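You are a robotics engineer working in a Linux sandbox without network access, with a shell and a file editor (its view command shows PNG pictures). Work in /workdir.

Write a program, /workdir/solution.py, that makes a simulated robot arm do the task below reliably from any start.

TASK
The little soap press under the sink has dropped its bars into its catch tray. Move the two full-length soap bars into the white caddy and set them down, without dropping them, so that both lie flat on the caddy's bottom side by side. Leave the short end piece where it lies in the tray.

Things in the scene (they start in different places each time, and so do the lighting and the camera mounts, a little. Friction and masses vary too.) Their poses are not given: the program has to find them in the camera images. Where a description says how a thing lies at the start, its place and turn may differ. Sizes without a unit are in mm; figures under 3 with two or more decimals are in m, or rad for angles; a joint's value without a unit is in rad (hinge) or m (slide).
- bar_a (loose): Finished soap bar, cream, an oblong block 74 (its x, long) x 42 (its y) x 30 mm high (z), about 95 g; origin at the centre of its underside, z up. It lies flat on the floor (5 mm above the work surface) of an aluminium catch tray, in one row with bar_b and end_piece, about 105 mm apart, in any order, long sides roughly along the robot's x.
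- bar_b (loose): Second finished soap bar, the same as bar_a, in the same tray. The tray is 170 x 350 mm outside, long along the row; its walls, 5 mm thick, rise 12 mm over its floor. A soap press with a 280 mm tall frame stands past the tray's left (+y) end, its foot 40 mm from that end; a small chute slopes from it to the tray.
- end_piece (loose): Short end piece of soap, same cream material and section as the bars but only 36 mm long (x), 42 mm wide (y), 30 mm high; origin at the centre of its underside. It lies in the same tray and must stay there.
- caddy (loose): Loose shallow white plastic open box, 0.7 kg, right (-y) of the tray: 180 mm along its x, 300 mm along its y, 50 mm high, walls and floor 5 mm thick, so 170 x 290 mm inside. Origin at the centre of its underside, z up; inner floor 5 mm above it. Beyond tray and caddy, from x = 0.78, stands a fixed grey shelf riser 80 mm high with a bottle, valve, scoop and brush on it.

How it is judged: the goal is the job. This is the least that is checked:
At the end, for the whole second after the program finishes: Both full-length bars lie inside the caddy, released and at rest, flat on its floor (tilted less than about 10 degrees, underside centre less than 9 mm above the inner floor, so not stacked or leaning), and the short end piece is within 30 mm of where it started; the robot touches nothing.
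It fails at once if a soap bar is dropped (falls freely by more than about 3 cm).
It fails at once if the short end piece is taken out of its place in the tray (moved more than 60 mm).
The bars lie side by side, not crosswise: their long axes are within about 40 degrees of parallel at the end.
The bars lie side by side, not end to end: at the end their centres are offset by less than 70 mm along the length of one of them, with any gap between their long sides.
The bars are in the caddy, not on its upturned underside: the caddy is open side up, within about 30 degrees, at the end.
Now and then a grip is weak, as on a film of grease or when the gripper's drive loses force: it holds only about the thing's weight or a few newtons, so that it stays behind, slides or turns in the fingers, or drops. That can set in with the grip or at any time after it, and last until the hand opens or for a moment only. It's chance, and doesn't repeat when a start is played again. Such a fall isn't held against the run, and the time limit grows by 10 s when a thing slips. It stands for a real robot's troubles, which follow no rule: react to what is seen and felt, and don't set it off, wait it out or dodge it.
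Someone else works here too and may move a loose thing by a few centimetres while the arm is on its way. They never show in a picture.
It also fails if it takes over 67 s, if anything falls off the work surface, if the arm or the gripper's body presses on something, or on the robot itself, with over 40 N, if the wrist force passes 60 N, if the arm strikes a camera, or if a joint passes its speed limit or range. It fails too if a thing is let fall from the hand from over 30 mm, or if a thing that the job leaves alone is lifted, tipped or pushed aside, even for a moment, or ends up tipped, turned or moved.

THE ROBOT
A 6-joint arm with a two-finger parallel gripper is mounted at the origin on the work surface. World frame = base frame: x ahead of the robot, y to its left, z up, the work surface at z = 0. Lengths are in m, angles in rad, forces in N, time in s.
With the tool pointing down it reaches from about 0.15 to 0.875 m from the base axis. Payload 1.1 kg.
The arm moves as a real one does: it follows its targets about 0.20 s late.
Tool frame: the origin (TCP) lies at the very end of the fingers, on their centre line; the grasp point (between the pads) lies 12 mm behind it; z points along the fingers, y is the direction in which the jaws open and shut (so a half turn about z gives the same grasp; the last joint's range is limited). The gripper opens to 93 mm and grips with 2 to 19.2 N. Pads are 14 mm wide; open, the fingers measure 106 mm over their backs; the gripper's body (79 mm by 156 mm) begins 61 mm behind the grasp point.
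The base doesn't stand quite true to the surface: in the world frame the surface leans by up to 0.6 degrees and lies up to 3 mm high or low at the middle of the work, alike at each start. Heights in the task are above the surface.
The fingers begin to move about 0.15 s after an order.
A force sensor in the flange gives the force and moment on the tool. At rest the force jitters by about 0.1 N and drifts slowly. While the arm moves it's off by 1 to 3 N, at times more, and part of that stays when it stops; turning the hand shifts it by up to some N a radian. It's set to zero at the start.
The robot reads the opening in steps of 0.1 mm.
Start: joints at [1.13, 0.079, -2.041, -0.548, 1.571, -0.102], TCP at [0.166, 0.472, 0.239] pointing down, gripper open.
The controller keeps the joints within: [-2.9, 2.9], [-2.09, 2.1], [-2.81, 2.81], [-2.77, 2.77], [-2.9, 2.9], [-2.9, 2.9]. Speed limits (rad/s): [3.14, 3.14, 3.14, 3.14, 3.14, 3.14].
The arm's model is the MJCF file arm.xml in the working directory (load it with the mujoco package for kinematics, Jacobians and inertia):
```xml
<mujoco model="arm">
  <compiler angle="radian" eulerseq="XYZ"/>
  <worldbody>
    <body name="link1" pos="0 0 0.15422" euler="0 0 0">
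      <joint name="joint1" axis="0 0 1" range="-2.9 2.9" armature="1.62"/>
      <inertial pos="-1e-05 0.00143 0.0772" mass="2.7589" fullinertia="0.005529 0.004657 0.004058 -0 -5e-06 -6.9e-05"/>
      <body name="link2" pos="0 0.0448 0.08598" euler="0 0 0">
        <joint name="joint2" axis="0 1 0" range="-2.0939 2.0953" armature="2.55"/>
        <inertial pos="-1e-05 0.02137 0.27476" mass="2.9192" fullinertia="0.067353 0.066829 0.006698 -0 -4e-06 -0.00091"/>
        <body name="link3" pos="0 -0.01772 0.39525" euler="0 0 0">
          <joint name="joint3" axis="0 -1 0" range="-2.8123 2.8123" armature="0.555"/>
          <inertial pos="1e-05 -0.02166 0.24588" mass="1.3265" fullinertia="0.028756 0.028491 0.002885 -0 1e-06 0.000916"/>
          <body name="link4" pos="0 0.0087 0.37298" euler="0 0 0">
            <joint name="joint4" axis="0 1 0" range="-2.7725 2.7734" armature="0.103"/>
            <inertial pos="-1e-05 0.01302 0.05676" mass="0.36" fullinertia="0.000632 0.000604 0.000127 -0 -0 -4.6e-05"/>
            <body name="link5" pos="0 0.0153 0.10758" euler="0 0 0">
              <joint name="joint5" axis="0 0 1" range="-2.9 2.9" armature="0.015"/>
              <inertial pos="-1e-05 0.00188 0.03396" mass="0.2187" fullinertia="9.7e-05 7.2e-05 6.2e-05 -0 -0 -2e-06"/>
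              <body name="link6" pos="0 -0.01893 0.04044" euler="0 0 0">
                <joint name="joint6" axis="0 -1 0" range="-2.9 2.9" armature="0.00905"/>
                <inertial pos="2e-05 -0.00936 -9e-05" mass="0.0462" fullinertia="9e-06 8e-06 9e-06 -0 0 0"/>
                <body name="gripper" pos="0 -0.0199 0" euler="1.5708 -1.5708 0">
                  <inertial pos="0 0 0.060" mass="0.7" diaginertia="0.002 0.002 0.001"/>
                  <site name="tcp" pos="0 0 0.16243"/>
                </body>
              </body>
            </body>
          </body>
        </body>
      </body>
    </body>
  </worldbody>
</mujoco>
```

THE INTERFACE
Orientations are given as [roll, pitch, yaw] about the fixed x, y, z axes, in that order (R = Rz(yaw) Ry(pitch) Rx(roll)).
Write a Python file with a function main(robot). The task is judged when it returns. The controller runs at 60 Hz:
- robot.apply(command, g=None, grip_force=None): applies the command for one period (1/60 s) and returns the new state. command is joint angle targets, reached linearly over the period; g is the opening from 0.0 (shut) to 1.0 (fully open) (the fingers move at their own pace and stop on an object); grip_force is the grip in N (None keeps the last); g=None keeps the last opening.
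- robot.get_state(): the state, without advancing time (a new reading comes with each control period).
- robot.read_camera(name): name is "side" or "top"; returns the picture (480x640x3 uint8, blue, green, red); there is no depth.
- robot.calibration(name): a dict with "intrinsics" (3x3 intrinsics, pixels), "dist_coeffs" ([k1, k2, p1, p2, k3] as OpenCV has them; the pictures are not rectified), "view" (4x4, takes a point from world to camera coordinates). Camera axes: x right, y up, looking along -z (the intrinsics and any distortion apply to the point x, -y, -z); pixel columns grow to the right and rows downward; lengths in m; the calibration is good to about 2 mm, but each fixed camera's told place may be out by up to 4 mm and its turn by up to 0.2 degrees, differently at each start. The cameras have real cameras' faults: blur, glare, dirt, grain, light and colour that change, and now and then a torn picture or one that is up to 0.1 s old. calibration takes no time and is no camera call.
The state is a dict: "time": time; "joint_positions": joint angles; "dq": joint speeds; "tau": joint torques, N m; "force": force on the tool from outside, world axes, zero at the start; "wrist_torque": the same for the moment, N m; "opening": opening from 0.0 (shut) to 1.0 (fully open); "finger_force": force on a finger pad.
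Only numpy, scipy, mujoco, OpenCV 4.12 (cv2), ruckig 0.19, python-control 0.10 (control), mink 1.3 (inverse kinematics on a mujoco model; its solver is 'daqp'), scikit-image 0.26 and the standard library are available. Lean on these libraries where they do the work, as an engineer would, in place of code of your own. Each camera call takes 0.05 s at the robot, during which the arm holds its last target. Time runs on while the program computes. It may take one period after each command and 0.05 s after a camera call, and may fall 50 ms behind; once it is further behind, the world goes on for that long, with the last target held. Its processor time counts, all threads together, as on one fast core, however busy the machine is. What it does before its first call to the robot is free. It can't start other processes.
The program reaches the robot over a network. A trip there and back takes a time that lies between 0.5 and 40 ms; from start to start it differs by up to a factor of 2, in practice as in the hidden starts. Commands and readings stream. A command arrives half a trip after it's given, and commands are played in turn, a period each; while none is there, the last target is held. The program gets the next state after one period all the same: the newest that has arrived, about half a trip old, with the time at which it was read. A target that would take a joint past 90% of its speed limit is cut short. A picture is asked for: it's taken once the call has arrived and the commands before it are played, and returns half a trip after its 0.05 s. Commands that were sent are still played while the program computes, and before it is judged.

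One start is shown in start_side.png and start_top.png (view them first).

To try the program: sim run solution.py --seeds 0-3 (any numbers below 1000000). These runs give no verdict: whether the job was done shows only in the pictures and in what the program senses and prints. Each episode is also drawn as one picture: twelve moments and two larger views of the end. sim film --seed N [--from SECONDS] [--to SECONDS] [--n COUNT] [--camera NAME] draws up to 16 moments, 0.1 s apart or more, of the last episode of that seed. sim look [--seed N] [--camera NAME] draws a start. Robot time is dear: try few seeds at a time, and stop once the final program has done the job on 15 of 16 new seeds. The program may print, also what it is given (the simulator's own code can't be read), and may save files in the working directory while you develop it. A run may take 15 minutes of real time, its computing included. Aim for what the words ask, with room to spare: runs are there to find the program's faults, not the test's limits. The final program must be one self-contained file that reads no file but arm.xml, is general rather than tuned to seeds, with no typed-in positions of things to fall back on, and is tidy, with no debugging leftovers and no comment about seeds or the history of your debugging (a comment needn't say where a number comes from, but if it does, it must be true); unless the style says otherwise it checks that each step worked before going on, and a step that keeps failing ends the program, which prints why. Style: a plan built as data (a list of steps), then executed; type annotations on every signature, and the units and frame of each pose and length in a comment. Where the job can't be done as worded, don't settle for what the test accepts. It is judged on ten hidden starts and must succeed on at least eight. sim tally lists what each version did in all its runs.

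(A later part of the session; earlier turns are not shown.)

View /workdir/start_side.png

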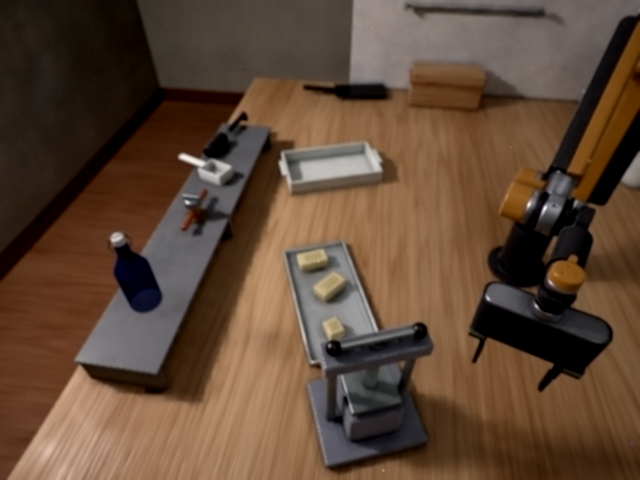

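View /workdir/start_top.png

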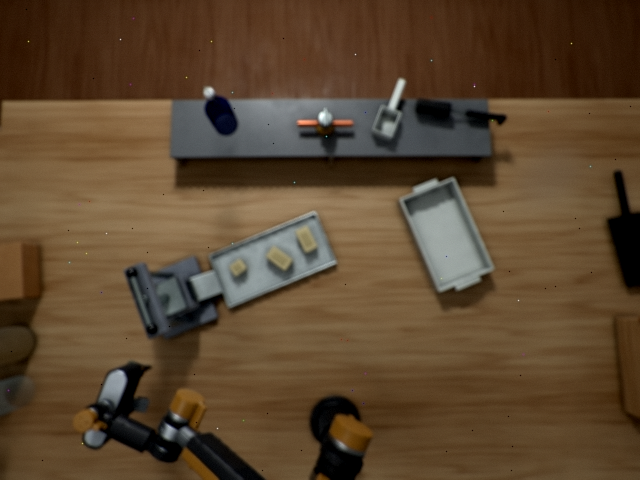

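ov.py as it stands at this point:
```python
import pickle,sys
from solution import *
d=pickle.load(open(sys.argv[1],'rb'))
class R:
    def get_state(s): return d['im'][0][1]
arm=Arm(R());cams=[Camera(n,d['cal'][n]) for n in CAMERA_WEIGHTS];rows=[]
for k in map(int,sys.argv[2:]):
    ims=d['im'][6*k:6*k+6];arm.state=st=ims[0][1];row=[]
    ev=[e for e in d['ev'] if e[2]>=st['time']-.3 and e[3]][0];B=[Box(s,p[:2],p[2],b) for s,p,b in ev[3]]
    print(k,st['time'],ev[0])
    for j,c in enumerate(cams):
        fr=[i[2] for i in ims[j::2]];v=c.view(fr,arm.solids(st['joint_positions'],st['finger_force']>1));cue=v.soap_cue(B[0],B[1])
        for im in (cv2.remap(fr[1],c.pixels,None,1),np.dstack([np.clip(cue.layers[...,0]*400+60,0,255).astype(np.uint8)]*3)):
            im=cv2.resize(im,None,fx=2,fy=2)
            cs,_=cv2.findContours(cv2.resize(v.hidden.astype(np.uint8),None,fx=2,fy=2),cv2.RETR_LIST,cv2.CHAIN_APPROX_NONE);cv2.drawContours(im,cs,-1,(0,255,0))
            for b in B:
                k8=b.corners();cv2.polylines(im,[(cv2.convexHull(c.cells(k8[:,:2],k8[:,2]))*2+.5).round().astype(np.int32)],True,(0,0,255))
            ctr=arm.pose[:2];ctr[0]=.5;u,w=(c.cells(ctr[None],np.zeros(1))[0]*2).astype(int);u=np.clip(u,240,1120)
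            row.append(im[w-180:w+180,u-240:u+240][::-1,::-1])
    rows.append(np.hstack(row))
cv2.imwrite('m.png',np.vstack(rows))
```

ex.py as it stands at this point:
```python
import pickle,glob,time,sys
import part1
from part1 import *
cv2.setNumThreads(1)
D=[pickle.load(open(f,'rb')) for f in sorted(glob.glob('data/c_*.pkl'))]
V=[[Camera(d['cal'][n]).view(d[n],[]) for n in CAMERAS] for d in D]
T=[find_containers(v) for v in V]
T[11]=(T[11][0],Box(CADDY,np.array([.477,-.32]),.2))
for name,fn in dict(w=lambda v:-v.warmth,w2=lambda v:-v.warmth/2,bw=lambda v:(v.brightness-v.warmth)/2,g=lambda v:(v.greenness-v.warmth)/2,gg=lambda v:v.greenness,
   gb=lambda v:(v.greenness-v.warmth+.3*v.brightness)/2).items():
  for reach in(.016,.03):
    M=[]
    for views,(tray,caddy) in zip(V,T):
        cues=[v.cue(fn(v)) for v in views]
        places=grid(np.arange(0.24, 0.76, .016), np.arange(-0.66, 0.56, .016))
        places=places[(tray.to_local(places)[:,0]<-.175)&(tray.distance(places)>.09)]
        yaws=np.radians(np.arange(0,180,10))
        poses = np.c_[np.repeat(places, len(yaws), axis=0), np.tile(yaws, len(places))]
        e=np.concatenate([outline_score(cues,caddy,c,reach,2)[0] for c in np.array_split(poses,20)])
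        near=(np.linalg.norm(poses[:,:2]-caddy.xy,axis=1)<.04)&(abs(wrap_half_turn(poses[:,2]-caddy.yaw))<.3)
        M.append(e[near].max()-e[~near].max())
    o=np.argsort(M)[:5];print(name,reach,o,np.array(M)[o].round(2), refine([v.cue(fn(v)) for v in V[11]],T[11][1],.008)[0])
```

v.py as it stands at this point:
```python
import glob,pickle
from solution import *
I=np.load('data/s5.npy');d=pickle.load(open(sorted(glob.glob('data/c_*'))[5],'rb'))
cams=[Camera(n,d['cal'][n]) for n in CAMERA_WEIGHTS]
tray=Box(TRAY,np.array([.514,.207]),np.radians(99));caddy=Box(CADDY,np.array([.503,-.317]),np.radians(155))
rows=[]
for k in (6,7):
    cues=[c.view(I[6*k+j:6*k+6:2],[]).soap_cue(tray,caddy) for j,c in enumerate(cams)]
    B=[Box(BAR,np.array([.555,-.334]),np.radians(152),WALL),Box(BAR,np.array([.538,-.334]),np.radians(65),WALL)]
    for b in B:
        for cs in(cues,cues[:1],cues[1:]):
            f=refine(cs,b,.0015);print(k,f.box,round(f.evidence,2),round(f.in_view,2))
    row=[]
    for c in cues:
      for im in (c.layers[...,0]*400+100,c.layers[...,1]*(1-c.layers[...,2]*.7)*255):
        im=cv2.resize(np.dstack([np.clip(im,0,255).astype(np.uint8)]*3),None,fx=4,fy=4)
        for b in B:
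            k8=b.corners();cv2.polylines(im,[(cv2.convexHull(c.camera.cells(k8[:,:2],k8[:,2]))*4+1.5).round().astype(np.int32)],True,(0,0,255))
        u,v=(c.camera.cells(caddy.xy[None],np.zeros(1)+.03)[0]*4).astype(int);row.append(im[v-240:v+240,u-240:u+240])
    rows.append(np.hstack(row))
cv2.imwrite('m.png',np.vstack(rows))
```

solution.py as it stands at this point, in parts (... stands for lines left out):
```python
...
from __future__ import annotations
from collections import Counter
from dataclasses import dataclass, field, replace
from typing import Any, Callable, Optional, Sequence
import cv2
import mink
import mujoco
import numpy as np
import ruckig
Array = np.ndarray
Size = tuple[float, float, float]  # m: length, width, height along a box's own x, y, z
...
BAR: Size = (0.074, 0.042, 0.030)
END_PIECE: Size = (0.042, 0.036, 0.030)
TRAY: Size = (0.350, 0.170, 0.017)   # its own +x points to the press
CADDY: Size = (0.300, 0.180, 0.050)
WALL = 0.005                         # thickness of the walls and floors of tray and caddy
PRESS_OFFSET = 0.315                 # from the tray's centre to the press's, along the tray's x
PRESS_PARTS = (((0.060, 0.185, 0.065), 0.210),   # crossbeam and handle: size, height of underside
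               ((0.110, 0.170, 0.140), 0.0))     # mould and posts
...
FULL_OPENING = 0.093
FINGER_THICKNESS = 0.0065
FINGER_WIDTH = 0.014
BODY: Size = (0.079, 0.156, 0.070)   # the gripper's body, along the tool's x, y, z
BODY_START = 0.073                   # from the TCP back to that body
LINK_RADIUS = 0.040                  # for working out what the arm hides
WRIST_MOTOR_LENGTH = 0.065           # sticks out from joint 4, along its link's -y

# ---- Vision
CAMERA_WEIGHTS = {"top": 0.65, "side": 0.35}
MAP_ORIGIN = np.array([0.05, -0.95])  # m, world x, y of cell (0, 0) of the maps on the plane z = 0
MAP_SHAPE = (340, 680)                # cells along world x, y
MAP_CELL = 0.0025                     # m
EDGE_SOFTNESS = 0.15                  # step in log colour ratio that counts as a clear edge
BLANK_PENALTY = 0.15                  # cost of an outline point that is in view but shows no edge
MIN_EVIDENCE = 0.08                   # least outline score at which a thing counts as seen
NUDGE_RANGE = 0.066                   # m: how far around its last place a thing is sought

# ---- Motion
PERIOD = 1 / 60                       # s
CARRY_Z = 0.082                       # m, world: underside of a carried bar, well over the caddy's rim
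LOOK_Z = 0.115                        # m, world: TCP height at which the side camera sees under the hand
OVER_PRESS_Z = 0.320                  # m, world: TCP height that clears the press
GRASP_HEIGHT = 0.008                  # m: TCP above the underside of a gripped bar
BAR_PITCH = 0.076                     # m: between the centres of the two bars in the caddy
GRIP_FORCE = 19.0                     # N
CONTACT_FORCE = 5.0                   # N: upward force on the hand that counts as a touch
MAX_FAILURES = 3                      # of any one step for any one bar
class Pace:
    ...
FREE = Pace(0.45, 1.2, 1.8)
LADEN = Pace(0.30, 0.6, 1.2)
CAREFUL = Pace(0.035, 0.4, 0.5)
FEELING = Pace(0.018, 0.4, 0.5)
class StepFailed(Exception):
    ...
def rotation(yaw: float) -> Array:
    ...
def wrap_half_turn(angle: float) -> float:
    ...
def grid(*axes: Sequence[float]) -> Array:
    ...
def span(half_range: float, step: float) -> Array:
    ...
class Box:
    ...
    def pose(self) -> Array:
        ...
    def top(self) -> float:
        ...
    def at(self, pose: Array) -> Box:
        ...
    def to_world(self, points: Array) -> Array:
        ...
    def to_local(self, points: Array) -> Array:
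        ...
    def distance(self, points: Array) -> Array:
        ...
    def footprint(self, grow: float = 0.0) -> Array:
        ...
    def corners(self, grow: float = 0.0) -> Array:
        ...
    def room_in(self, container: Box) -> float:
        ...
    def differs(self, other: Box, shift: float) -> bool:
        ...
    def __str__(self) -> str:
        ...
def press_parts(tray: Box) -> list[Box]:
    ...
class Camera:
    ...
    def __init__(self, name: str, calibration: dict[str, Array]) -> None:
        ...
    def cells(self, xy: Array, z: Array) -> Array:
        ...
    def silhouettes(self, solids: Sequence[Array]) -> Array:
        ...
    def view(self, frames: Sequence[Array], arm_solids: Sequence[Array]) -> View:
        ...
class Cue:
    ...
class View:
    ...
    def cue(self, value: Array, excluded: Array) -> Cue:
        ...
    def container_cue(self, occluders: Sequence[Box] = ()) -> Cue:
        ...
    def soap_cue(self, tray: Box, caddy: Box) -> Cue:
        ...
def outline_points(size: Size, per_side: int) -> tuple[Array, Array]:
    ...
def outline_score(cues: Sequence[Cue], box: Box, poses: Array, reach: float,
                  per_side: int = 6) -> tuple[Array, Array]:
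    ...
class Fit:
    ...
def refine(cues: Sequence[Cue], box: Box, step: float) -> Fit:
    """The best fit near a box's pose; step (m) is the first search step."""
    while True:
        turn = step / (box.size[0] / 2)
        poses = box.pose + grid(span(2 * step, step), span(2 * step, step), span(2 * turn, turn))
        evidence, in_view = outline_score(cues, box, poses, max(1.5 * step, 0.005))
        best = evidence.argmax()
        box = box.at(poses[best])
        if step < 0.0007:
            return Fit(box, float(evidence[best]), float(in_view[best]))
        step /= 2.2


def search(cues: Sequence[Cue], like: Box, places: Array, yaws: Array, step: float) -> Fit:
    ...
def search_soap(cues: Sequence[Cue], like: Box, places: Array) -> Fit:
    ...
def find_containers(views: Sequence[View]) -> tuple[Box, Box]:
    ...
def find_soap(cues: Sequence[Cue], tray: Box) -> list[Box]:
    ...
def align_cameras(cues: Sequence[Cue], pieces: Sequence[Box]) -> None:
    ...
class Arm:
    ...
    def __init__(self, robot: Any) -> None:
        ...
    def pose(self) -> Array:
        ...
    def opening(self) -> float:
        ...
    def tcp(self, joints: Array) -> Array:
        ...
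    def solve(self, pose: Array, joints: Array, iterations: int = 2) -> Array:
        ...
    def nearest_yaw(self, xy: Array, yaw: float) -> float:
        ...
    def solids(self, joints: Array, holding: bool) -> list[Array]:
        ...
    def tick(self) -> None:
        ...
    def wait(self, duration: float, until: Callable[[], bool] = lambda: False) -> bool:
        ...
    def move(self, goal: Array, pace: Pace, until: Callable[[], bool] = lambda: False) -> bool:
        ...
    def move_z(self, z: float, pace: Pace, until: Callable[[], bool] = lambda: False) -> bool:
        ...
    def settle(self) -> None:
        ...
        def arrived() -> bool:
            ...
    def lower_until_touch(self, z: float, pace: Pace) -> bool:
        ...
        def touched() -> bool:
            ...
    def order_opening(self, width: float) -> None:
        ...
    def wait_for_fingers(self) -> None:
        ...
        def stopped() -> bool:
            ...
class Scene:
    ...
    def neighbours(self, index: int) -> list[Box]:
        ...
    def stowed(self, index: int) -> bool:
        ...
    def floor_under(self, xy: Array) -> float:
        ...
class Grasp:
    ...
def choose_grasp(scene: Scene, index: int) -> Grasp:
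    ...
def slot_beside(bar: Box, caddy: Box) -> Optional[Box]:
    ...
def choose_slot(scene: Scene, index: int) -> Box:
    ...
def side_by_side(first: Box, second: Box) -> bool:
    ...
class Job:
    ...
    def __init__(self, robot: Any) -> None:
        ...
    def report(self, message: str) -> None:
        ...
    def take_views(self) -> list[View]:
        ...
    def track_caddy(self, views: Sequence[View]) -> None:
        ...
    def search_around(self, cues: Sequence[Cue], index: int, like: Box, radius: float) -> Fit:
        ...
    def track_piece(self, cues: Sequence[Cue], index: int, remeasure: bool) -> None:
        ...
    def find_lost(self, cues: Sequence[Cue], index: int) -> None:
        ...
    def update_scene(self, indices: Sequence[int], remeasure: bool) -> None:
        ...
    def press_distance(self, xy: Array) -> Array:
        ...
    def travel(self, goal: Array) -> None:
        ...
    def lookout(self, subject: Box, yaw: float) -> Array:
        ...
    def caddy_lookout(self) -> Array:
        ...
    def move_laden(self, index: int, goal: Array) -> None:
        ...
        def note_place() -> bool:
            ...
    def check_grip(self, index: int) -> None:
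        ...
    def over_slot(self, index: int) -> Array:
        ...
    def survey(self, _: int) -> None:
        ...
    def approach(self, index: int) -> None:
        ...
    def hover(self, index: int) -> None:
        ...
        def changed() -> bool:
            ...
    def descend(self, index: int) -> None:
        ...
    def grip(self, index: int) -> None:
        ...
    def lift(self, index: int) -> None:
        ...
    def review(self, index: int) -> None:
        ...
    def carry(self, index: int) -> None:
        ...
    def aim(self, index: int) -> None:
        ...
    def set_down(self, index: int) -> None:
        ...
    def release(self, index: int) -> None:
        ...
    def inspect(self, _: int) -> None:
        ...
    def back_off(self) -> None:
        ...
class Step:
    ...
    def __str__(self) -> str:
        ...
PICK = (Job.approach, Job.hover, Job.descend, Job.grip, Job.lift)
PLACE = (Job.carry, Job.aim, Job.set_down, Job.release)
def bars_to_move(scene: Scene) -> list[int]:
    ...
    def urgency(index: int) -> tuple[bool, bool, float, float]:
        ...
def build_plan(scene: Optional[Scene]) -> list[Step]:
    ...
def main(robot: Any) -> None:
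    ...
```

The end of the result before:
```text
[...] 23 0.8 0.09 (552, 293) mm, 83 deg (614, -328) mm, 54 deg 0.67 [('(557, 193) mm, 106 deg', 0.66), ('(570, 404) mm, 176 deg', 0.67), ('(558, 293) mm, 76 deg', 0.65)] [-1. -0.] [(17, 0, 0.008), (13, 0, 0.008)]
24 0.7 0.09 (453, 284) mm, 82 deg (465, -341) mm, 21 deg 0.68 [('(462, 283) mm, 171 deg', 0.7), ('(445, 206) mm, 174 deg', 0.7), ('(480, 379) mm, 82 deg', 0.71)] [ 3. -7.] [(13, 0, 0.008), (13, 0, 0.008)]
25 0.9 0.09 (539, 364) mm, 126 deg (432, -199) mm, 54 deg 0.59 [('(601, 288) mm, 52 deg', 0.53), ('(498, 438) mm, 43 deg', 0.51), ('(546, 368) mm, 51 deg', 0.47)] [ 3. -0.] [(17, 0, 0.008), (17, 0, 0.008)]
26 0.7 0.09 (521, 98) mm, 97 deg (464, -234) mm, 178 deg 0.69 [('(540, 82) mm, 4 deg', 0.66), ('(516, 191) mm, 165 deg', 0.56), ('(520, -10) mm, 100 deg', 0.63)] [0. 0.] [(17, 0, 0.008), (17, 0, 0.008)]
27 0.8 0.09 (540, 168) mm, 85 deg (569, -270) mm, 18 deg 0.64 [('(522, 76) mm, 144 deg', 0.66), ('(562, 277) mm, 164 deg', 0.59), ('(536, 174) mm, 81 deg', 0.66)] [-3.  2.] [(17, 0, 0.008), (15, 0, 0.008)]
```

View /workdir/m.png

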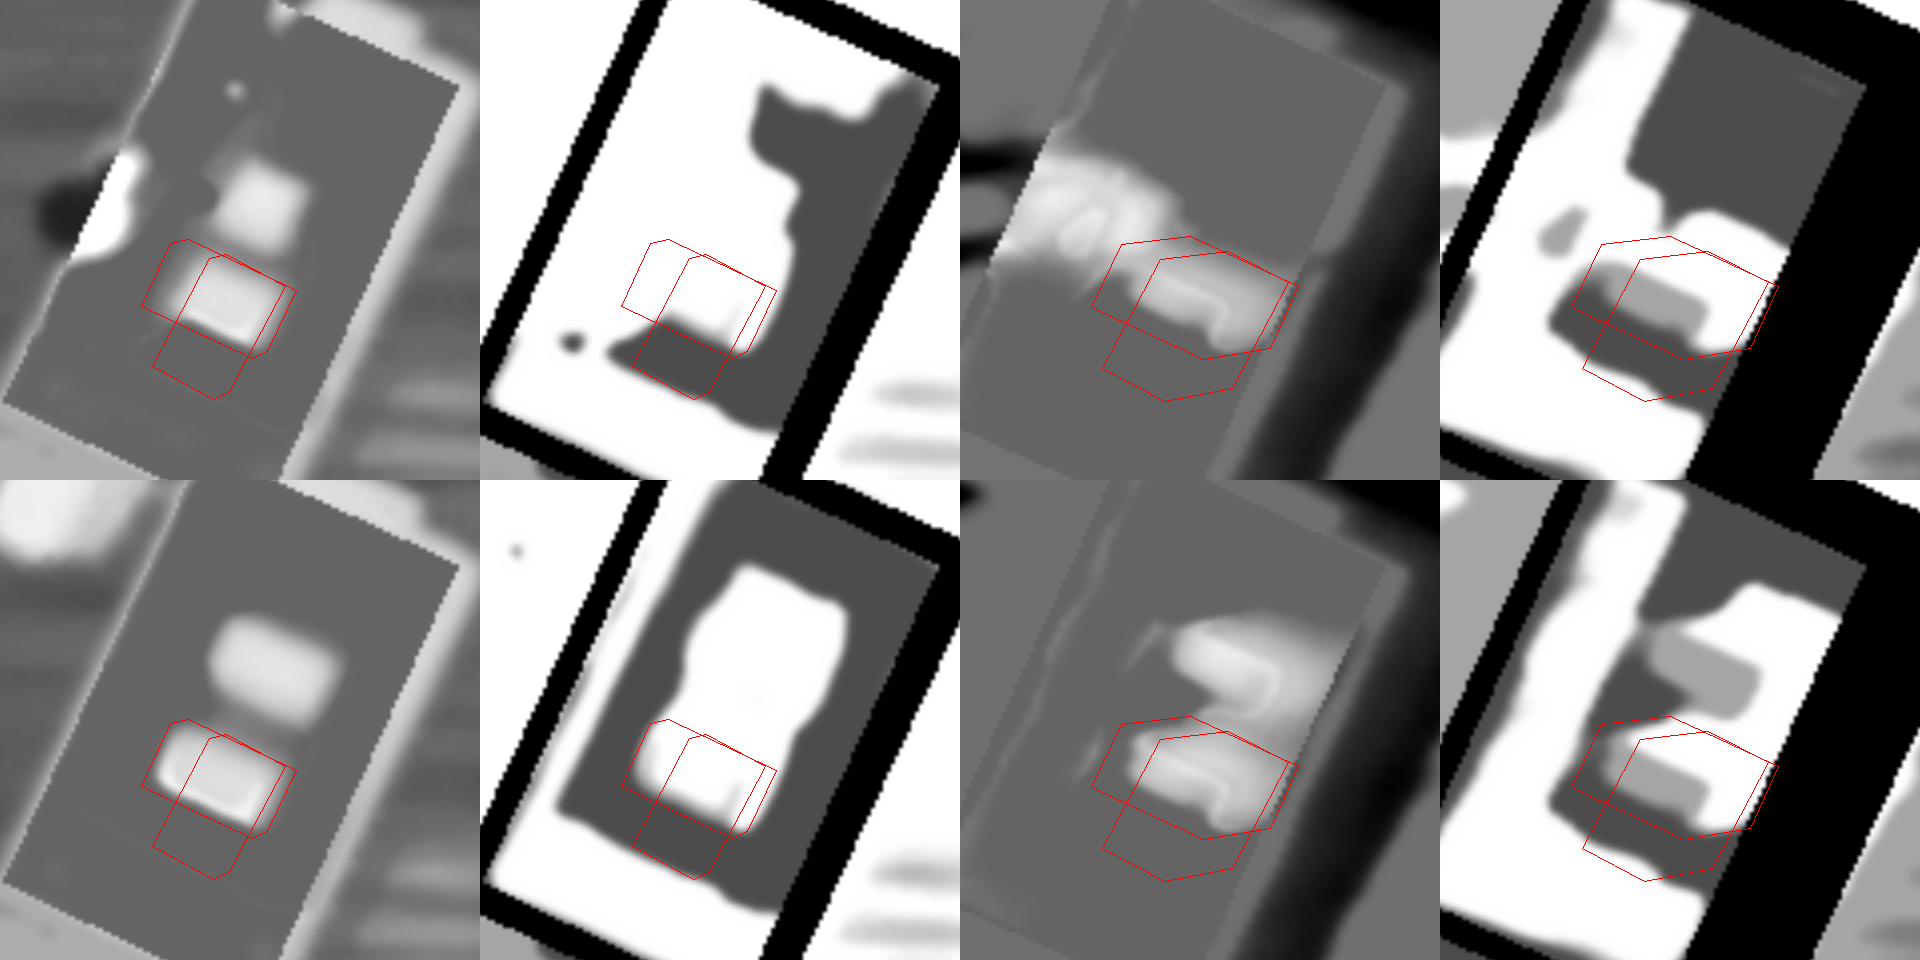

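```bash
cd /workdir; sed -i 's/max(1.5 \* step, 0.005))/max(1.5 * step, EDGE_REACH))/; s/^EDGE_SOFTNESS = .*/EDGE_REACH = 0.005                    # m: an edge is measured between points this far to either side\n&/' solution.py
cat > ex.py <<'E'
import pickle,glob
import solution
from solution import *
cv2.setNumThreads(1)
S=[]
for f in sorted(glob.glob('data/c_*.pkl')):
    d=pickle.load(open(f,'rb'))
    views=[Camera(n,d['cal'][n]).view(d[n],[]) for n in CAMERA_WEIGHTS]
    tray,caddy=find_containers(views);cues=[v.soap_cue(tray,caddy) for v in views];P=find_soap(cues,tray);S.append((cues,P))
I=np.load('data/s5.npy');d=pickle.load(open(sorted(glob.glob('data/c_*'))[5],'rb'))
cams=[Camera(n,d['cal'][n]) for n in CAMERA_WEIGHTS]
tray=Box(TRAY,np.array([.514,.207]),np.radians(99));caddy=Box(CADDY,np.array([.503,-.317]),np.radians(155))
c5=[c.view(I[42+j:48:2],[]).soap_cue(tray,caddy) for j,c in enumerate(cams)]
for soft in (.15,.3):
 for r in (.005,.007,.009,.011):
    solution.EDGE_REACH=r;solution.EDGE_SOFTNESS=soft;R=[];M=[];Y=[];C=[]
    for cues,P in S:
        g=[[refine([c],b,.003).box.pose for c in cues] for b in P[:2]];g=[b-a for a,b in g]
        R.append((g[0]-g[1])[:2]*1e3);Y+=[g[0][2]*57,g[1][2]*57]
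        for b in P[:2]:
            e=refine(cues,b,.002).evidence
            M.append(e/max(refine(cues,b.at(np.array([*b.to_world([u,v]),b.yaw+1.57])),.0015).evidence for u in(-.016,.016) for v in (-.016,.016)))
        al=lambda b:refine(cues,replace(b,size=END_PIECE),.008).evidence-refine(cues,replace(b,size=BAR),.008).evidence
        C.append(al(P[2])-max(al(P[0]),al(P[1])))
    print(soft,r,np.sqrt(np.mean(np.square(R),0)).round(1),np.abs(R).max().round(1),'yaw',np.std(Y).round(1),np.abs(Y).max().round(),'margin',np.sort(M)[:3].round(2),'cls',np.sort(C)[:2].round(2),[round(refine(c5,Box(BAR,np.array(p[:2]),p[2],WALL),.0015).evidence,2) for p in([.555,-.334,2.65],[.538,-.334,1.13])])
E
OMP_NUM_THREADS=1 python ex.py
```

```text
0.15 0.005 [2.9 2.8] 7.5 yaw 4.0 15.0 margin [2.06 2.12 2.17] cls [0.1  0.22] [0.14, 0.27]
0.15 0.007 [2.1 3.6] 9.6 yaw 3.9 15.0 margin [2.07 2.09 2.11] cls [0.18 0.28] [0.17, 0.34]
0.15 0.009 [2.8 4. ] 14.0 yaw 4.7 19.0 margin [1.96 2.02 2.17] cls [0.21 0.27] [0.19, 0.4]
0.15 0.011 [2.9 4.2] 15.7 yaw 5.2 18.0 margin [1.91 1.98 2.06] cls [0.22 0.24] [0.23, 0.45]
0.3 0.005 [2.2 2.6] 6.6 yaw 3.5 17.0 margin [2.52 2.61 2.68] cls [0.05 0.12] [0.05, 0.14]
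0.3 0.007 [2.2 3.4] 8.6 yaw 3.5 12.0 margin [2.29 2.32 2.44] cls [0.12 0.18] [0.07, 0.2]
0.3 0.009 [2.2 3.8] 12.6 yaw 3.9 12.0 margin [2.18 2.48 2.55] cls [0.15 0.21] [0.09, 0.25]
0.3 0.011 [2.6 4.1] 14.5 yaw 4.7 14.0 margin [2.09 2.27 2.49] cls [0.16 0.19] [0.11, 0.29]
```

```bash
cd /workdir; sed -i 's/^EDGE_REACH = 0.005/EDGE_REACH = 0.007/; s/^EDGE_SOFTNESS = 0.15/EDGE_SOFTNESS = 0.18/' solution.py; python mkdev.py; rm data/r_* data/trunc.bin
cat > go.sh <<'E'
sim run $1 --seeds $2 > o.txt; grep -v -E '^       *[0-9.]+ (lift|carry|aim|release|survey|approach|descend|inspect|grip) ' o.txt | sed 's/ err \[[^]]*\]//; s/peaks ([^)]*)//' | grep -v -E 'printed|drawn'
E
bash go.sh dev.py 5,9,11,18 || true
```

```text
seed 5: ran (45.68 s, 2.12 s of it while the program computed)
  : {'wrist_N': 13.47, 'joint_speed': 0.75}
      0.0 s  tray (515, 207) mm, 99 deg; caddy (502, -317) mm, 155 deg; bars and end piece: (521, 97) mm, 179 deg; (505, 188) mm, 168 deg; (497, 312) mm, 100 deg
       4.7 hover 0 [520.   97.2 115. ] op 72.0 F [ 4.5 -1.2  0.3] clr 15.0 turn 0.0 h 8
      8.9 s  lift bar 0 failed: the bar slipped out of the hand
     11.4 s  bar 0 found at (519, 97) mm, 0 deg
       14.6 hover 0 [519.7  95.4 115.3] op 72.0 F [ 4.  -1.2  0. ] clr 13.7 turn 0.0 h 8
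       25.2 set_down 0 [ 538.6 -334.5   15.5] op 41.9 F [-0.2  0.6  9.2] 
       30.4 hover 1 [503.9 189.4 115.3] op 76.0 F [ 4.9 -2.3  0.6] clr 17.0 turn 0.0 h 8
       41.0 set_down 1 [ 465.9 -303.7   18.9] op 41.9 F [-1.8  1.1 13.7] 
     43.6 s  both bars lie in the caddy: (534, -333) mm, 65 deg; (465, -305) mm, 59 deg
    data/r_1799219504200320382.pkl
seed 9: ran (34.19 s, 1.44 s of it while the program computed)
  : {'wrist_N': 12.62, 'joint_speed': 0.35}; upsets: ['caddy was moved 22 mm at 10.1 s']
      0.0 s  tray (456, 117) mm, 74 deg; caddy (547, -233) mm, 4 deg; bars and end piece: (433, 22) mm, 1 deg; (470, 114) mm, 112 deg; (472, 223) mm, 85 deg
       4.6 hover 0 [431.9  23.2 114.9] op 76.0 F [-3.4 -2.4  0.1] clr 17.0 turn 0.0 h 8
       14.9 set_down 0 [ 587.6 -231.3   13.6] op 44.3 F [-9.3  1.7  9.6] 
     17.6 s  the caddy has moved to (528, -245) mm, 5 deg
     17.6 s  piece 0 is now at (587, -229) mm, 89 deg
       19.4 hover 1 [472.3 109.  115. ] op 76.0 F [-6.5 -0.9 -0.8] clr 17.0 turn 0.0 h 8
       29.5 set_down 1 [ 513.  -239.2   14.7] op 42.0 F [-10.1   2.5  11.6] 
     32.1 s  both bars lie in the caddy: (589, -228) mm, 87 deg; (508, -242) mm, 95 deg
    data/r_1799219487980754517.pkl
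seed 11: ran (39.02 s, 1.42 s of it while the program computed)
  : {'wrist_N': 14.48, 'joint_speed': 0.77}
      0.0 s  tray (475, 146) mm, 81 deg; caddy (475, -318) mm, 11 deg; bars and end piece: (485, 218) mm, 179 deg; (458, 56) mm, 79 deg; (491, 143) mm, 89 deg
      3.2 s  the caddy has moved to (530, -310) mm, 1 deg
      3.2 s  piece 2 is now at (483, 148) mm, 96 deg
       5.1 hover 1 [457.3  54.9 115.1] op 76.0 F [-0.3 -0.5  0.4] clr 17.0 turn 0.0 h 8
     11.8 s  the caddy has moved to (467, -318) mm, 11 deg
       17.4 set_down 1 [ 432.6 -327.9   15.4] op 41.9 F [-1.9  2.  14. ] 
       22.8 hover 0 [484.7 215.4 115. ] op 64.0 F [-1.6  1.3  0.8] clr 11.0 turn 0.0 h 8
       34.3 set_down 0 [ 503.9 -321.8   15.9] op 42.4 F [-2.5  6.6 12.7] 
     37.0 s  both bars lie in the caddy: (501, -320) mm, 97 deg; (424, -327) mm, 97 deg
    data/r_1799219492327599040.pkl
seed 18: ran (60.86 s, 2.4 s of it while the program computed)
  : {'wrist_N': 17.78, 'joint_speed': 0.58}; upsets: ['caddy was moved 35 mm at 10.7 s']
      0.0 s  tray (517, 275) mm, 101 deg; caddy (477, -314) mm, 146 deg; bars and end piece: (509, 350) mm, 19 deg; (516, 171) mm, 84 deg; (514, 269) mm, 72 deg
       4.7 hover 1 [513.8 171.7 115. ] op 72.0 F [-0.3 -0.4 -0.2] clr 13.7 turn 0.0 h 8
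     11.8 s  the caddy has moved to (508, -296) mm, 146 deg
       16.9 set_down 1 [ 542.6 -318.6   15.7] op 41.9 F [-2.6  2.7 13.6] 
       22.2 hover 0 [512.9 350.6 115. ] op 76.0 F [ 2.1  0.8 -0.4] clr 17.0 turn 0.0 h 8
       34.1 set_down 0 [ 482.4 -271.3   16.6] op 41.9 F [-3.4  2.8 13.9] 
     36.7 s  piece 0 is now at (500, -281) mm, 147 deg
     36.7 s  inspect failed: the bars do not lie side by side in the caddy
       41.1 hover 0 [ 498.3 -280.   115.3] op 76.0 F [4.9 0.3 0. ] clr 17.0 turn 0.0 h 8
     43.9 s  descend bar 0 failed: a finger landed on something
       48.3 hover 0 [ 498.2 -281.5  114.8] op 76.0 F [ 4.8  0.5 -0.2] clr 17.0 turn 0.0 h 8
     51.1 s  descend bar 0 failed: a finger landed on something
       55.4 hover 0 [ 497.7 -282.8  114.8] op 76.0 F [ 3.9 -0.4  0.2] clr 17.0 turn 0.0 h 8
     58.2 s  descend bar 0 failed: a finger landed on something
     59.5 s  giving up: descend bar 0 failed 3 times
    data/r_1799219527336190643.pkl
4 run
```

```bash
cd /workdir; mv data/r_1799219504200320382.pkl data/s5.pkl; mv data/r_1799219487980754517.pkl data/s9.pkl; mv data/r_1799219492327599040.pkl data/s11.pkl;  mv data/r_1799219527336190643.pkl data/s18.pkl
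python ov.py data/s18.pkl 7 8 9; cp m.png a.png; python ov.py data/s9.pkl 3 7;  python -c "
import cv2,numpy as np
cv2.imwrite('m.png',np.vstack([cv2.imread('a.png'),cv2.imread('m.png')]))"
```

View /workdir/m.png

```text
7 30.6833 aim
8 36.7583 inspect
9 39.2333 approach
3 11.4333 aim
7 32.225 inspect
```

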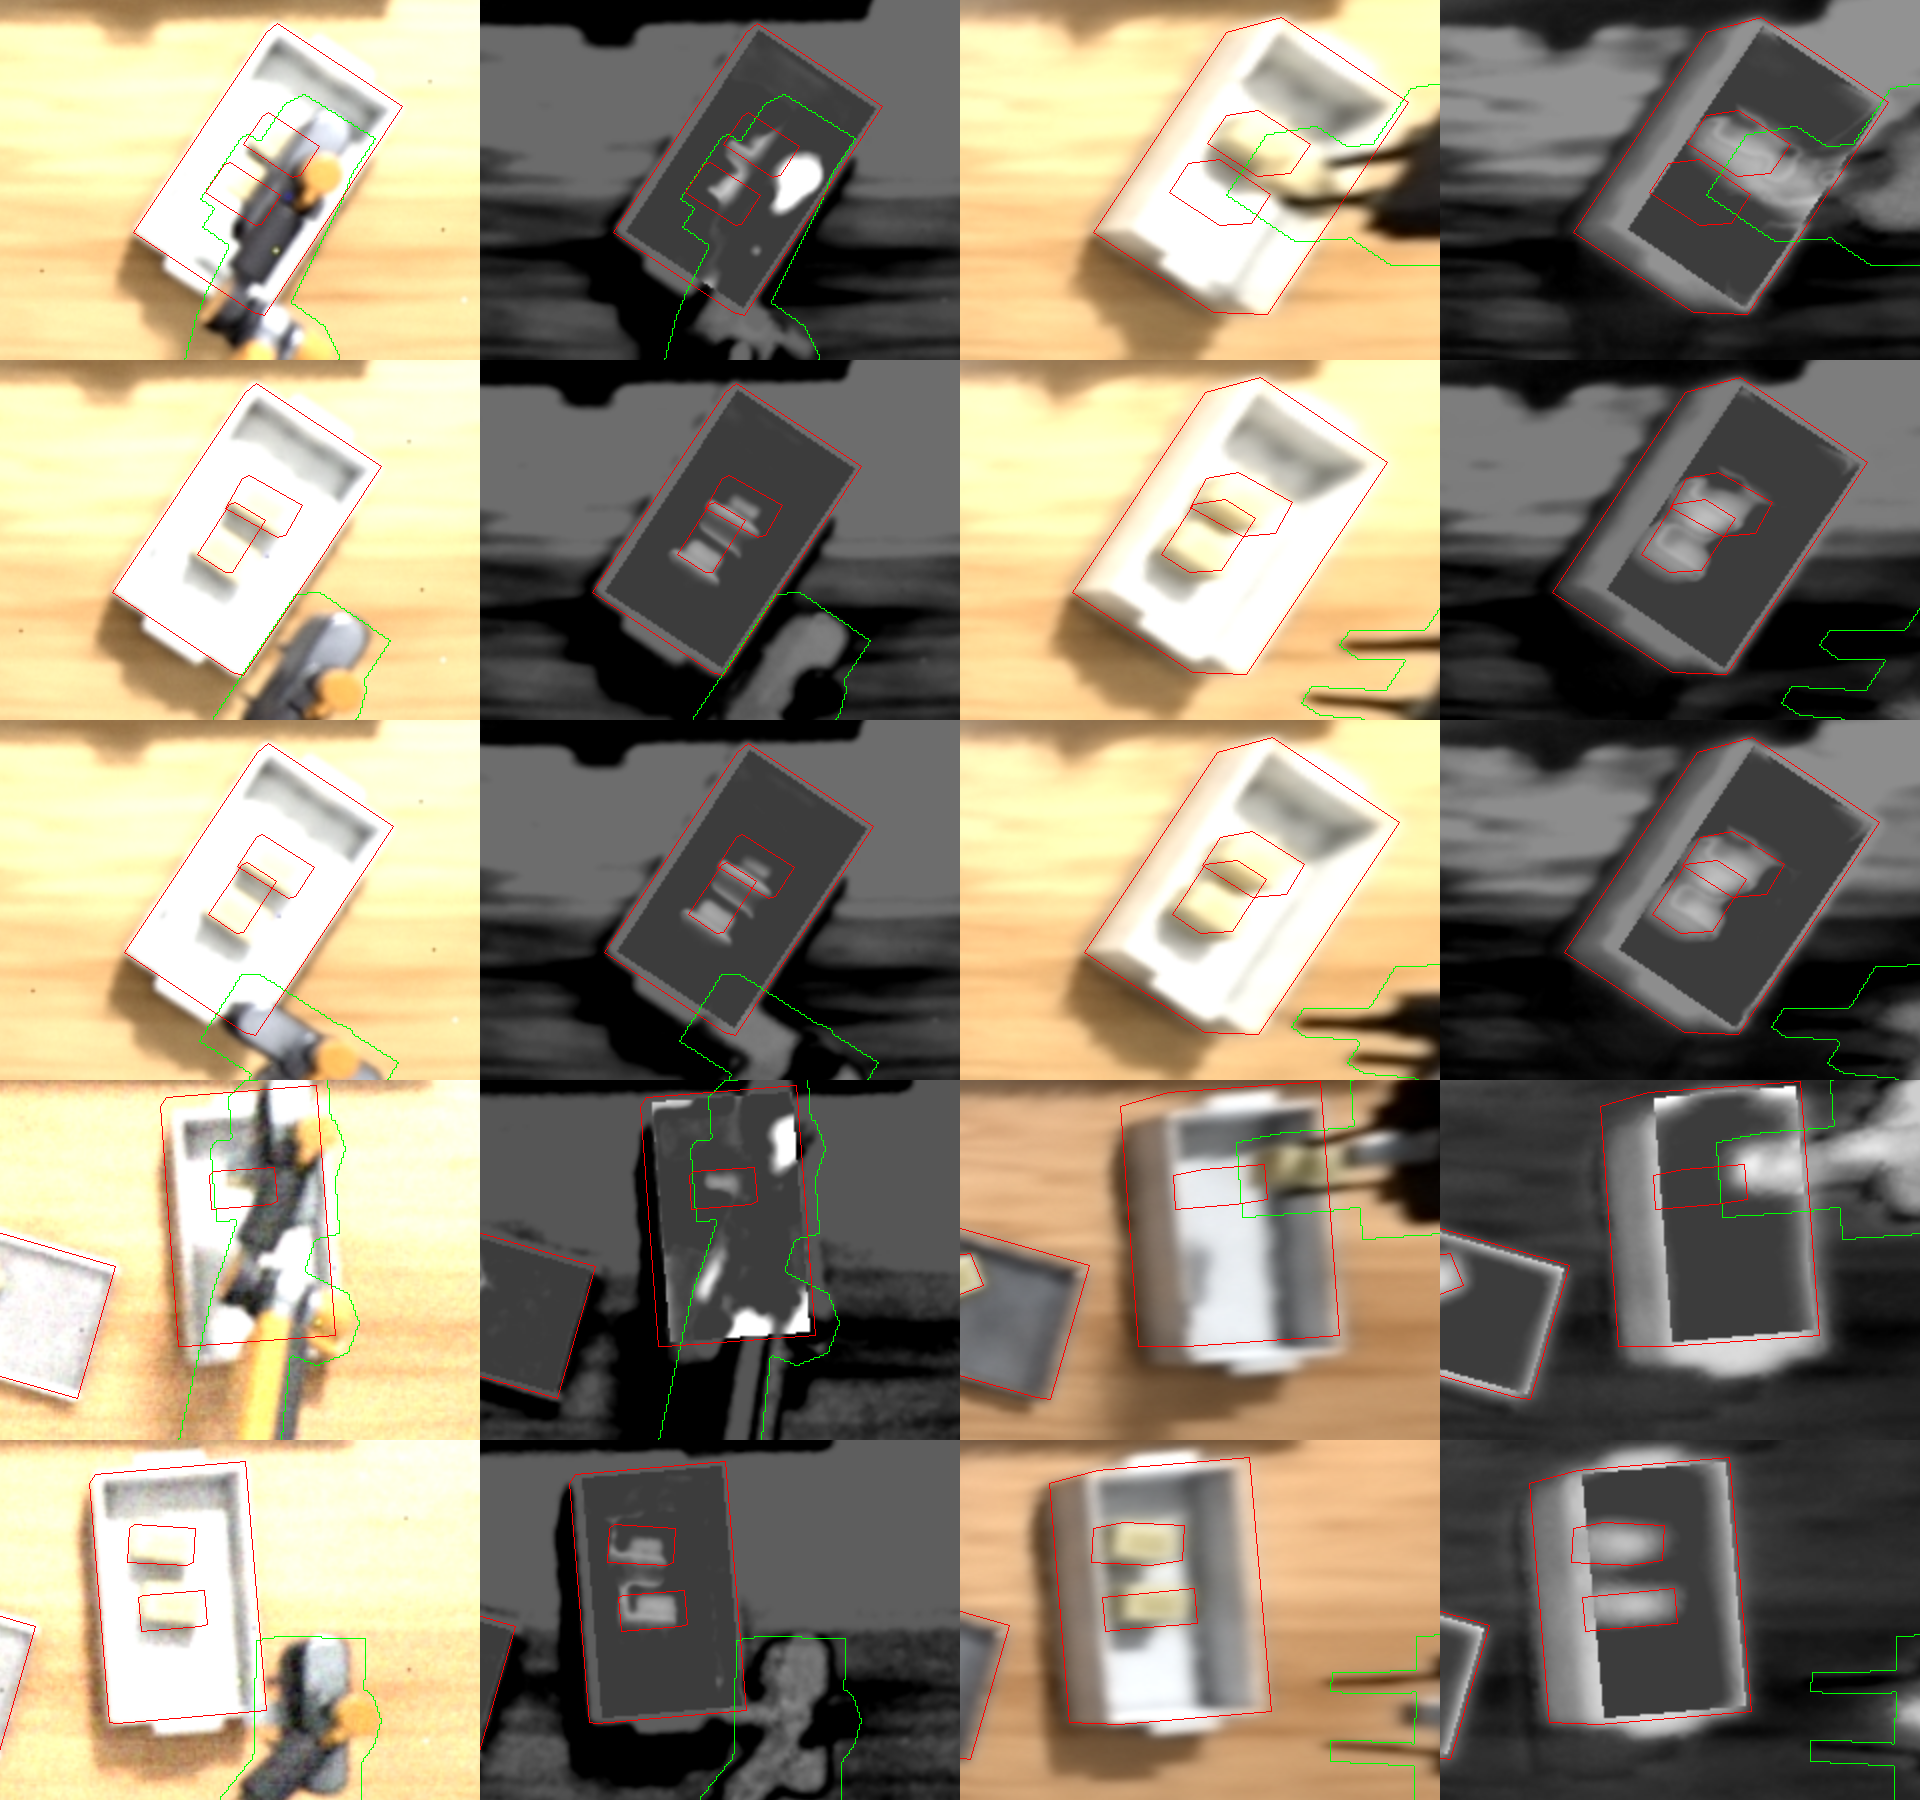

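```bash
cd /workdir; cat > v.py <<'E'
import pickle
from solution import *
d=pickle.load(open('data/s11.pkl','rb'))
class R:
    def get_state(s): return d['im'][0][1]
arm=Arm(R());cams=[Camera(n,d['cal'][n]) for n in CAMERA_WEIGHTS];rows=[]
B=[Box(CADDY,np.array([.470,-.318]),np.radians(11)),Box(CADDY,np.array([.530,-.310]),np.radians(1))]
for k in (0,1,3,8):
    ims=d['im'][6*k:6*k+6];arm.state=st=ims[0][1];row=[]
    for j,c in enumerate(cams):
        fr=[i[2] for i in ims[j::2]];v=c.view(fr,arm.solids(st['joint_positions'],st['finger_force']>1));cue=v.container_cue()
        print(k,j,[(str(f.box),round(f.evidence,2),round(f.in_view,2)) for f in [refine([cue],b,.004) for b in B]])
        for im in (cv2.remap(fr[1],c.pixels,None,1),np.dstack([np.clip(cue.layers[...,0]*400+60,0,255).astype(np.uint8)]*3)):
            im=cv2.resize(im,None,fx=2,fy=2)
            for b,col in zip(B,((0,0,255),(255,0,0))):
                k8=b.corners();cv2.polylines(im,[(cv2.convexHull(c.cells(k8[:,:2],k8[:,2]))*2+.5).round().astype(np.int32)],True,col)
            u,w=(c.cells(B[0].xy[None],np.zeros(1))[0]*2).astype(int)
            row.append(im[w-220:w+220,u-220:u+220][::-1,::-1])
    rows.append(np.hstack(row))
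cv2.imwrite('m.png',np.vstack(rows))
E
python v.py
```

View /workdir/m.png

```text
0 0 [('(474, -312) mm, 12 deg', 0.01, 0.02), ('(527, -310) mm, 1 deg', 0.08, 0.16)]
0 1 [('(475, -319) mm, 11 deg', 0.5, 1.0), ('(521, -311) mm, 6 deg', 0.23, 0.98)]
1 0 [('(468, -326) mm, 16 deg', 0.0, 0.0), ('(526, -308) mm, 0 deg', 0.09, 0.15)]
1 1 [('(480, -322) mm, 11 deg', 0.26, 0.64), ('(522, -314) mm, 6 deg', 0.19, 0.68)]
3 0 [('(464, -314) mm, 9 deg', 0.16, 0.3), ('(535, -305) mm, 6 deg', 0.12, 0.23)]
3 1 [('(476, -320) mm, 11 deg', 0.45, 0.89), ('(531, -317) mm, 5 deg', 0.23, 0.87)]
8 0 [('(465, -318) mm, 12 deg', 0.19, 0.38), ('(523, -319) mm, 179 deg', 0.13, 0.32)]
8 1 [('(475, -322) mm, 11 deg', 0.5, 1.0), ('(531, -314) mm, 5 deg', 0.25, 0.99)]
```

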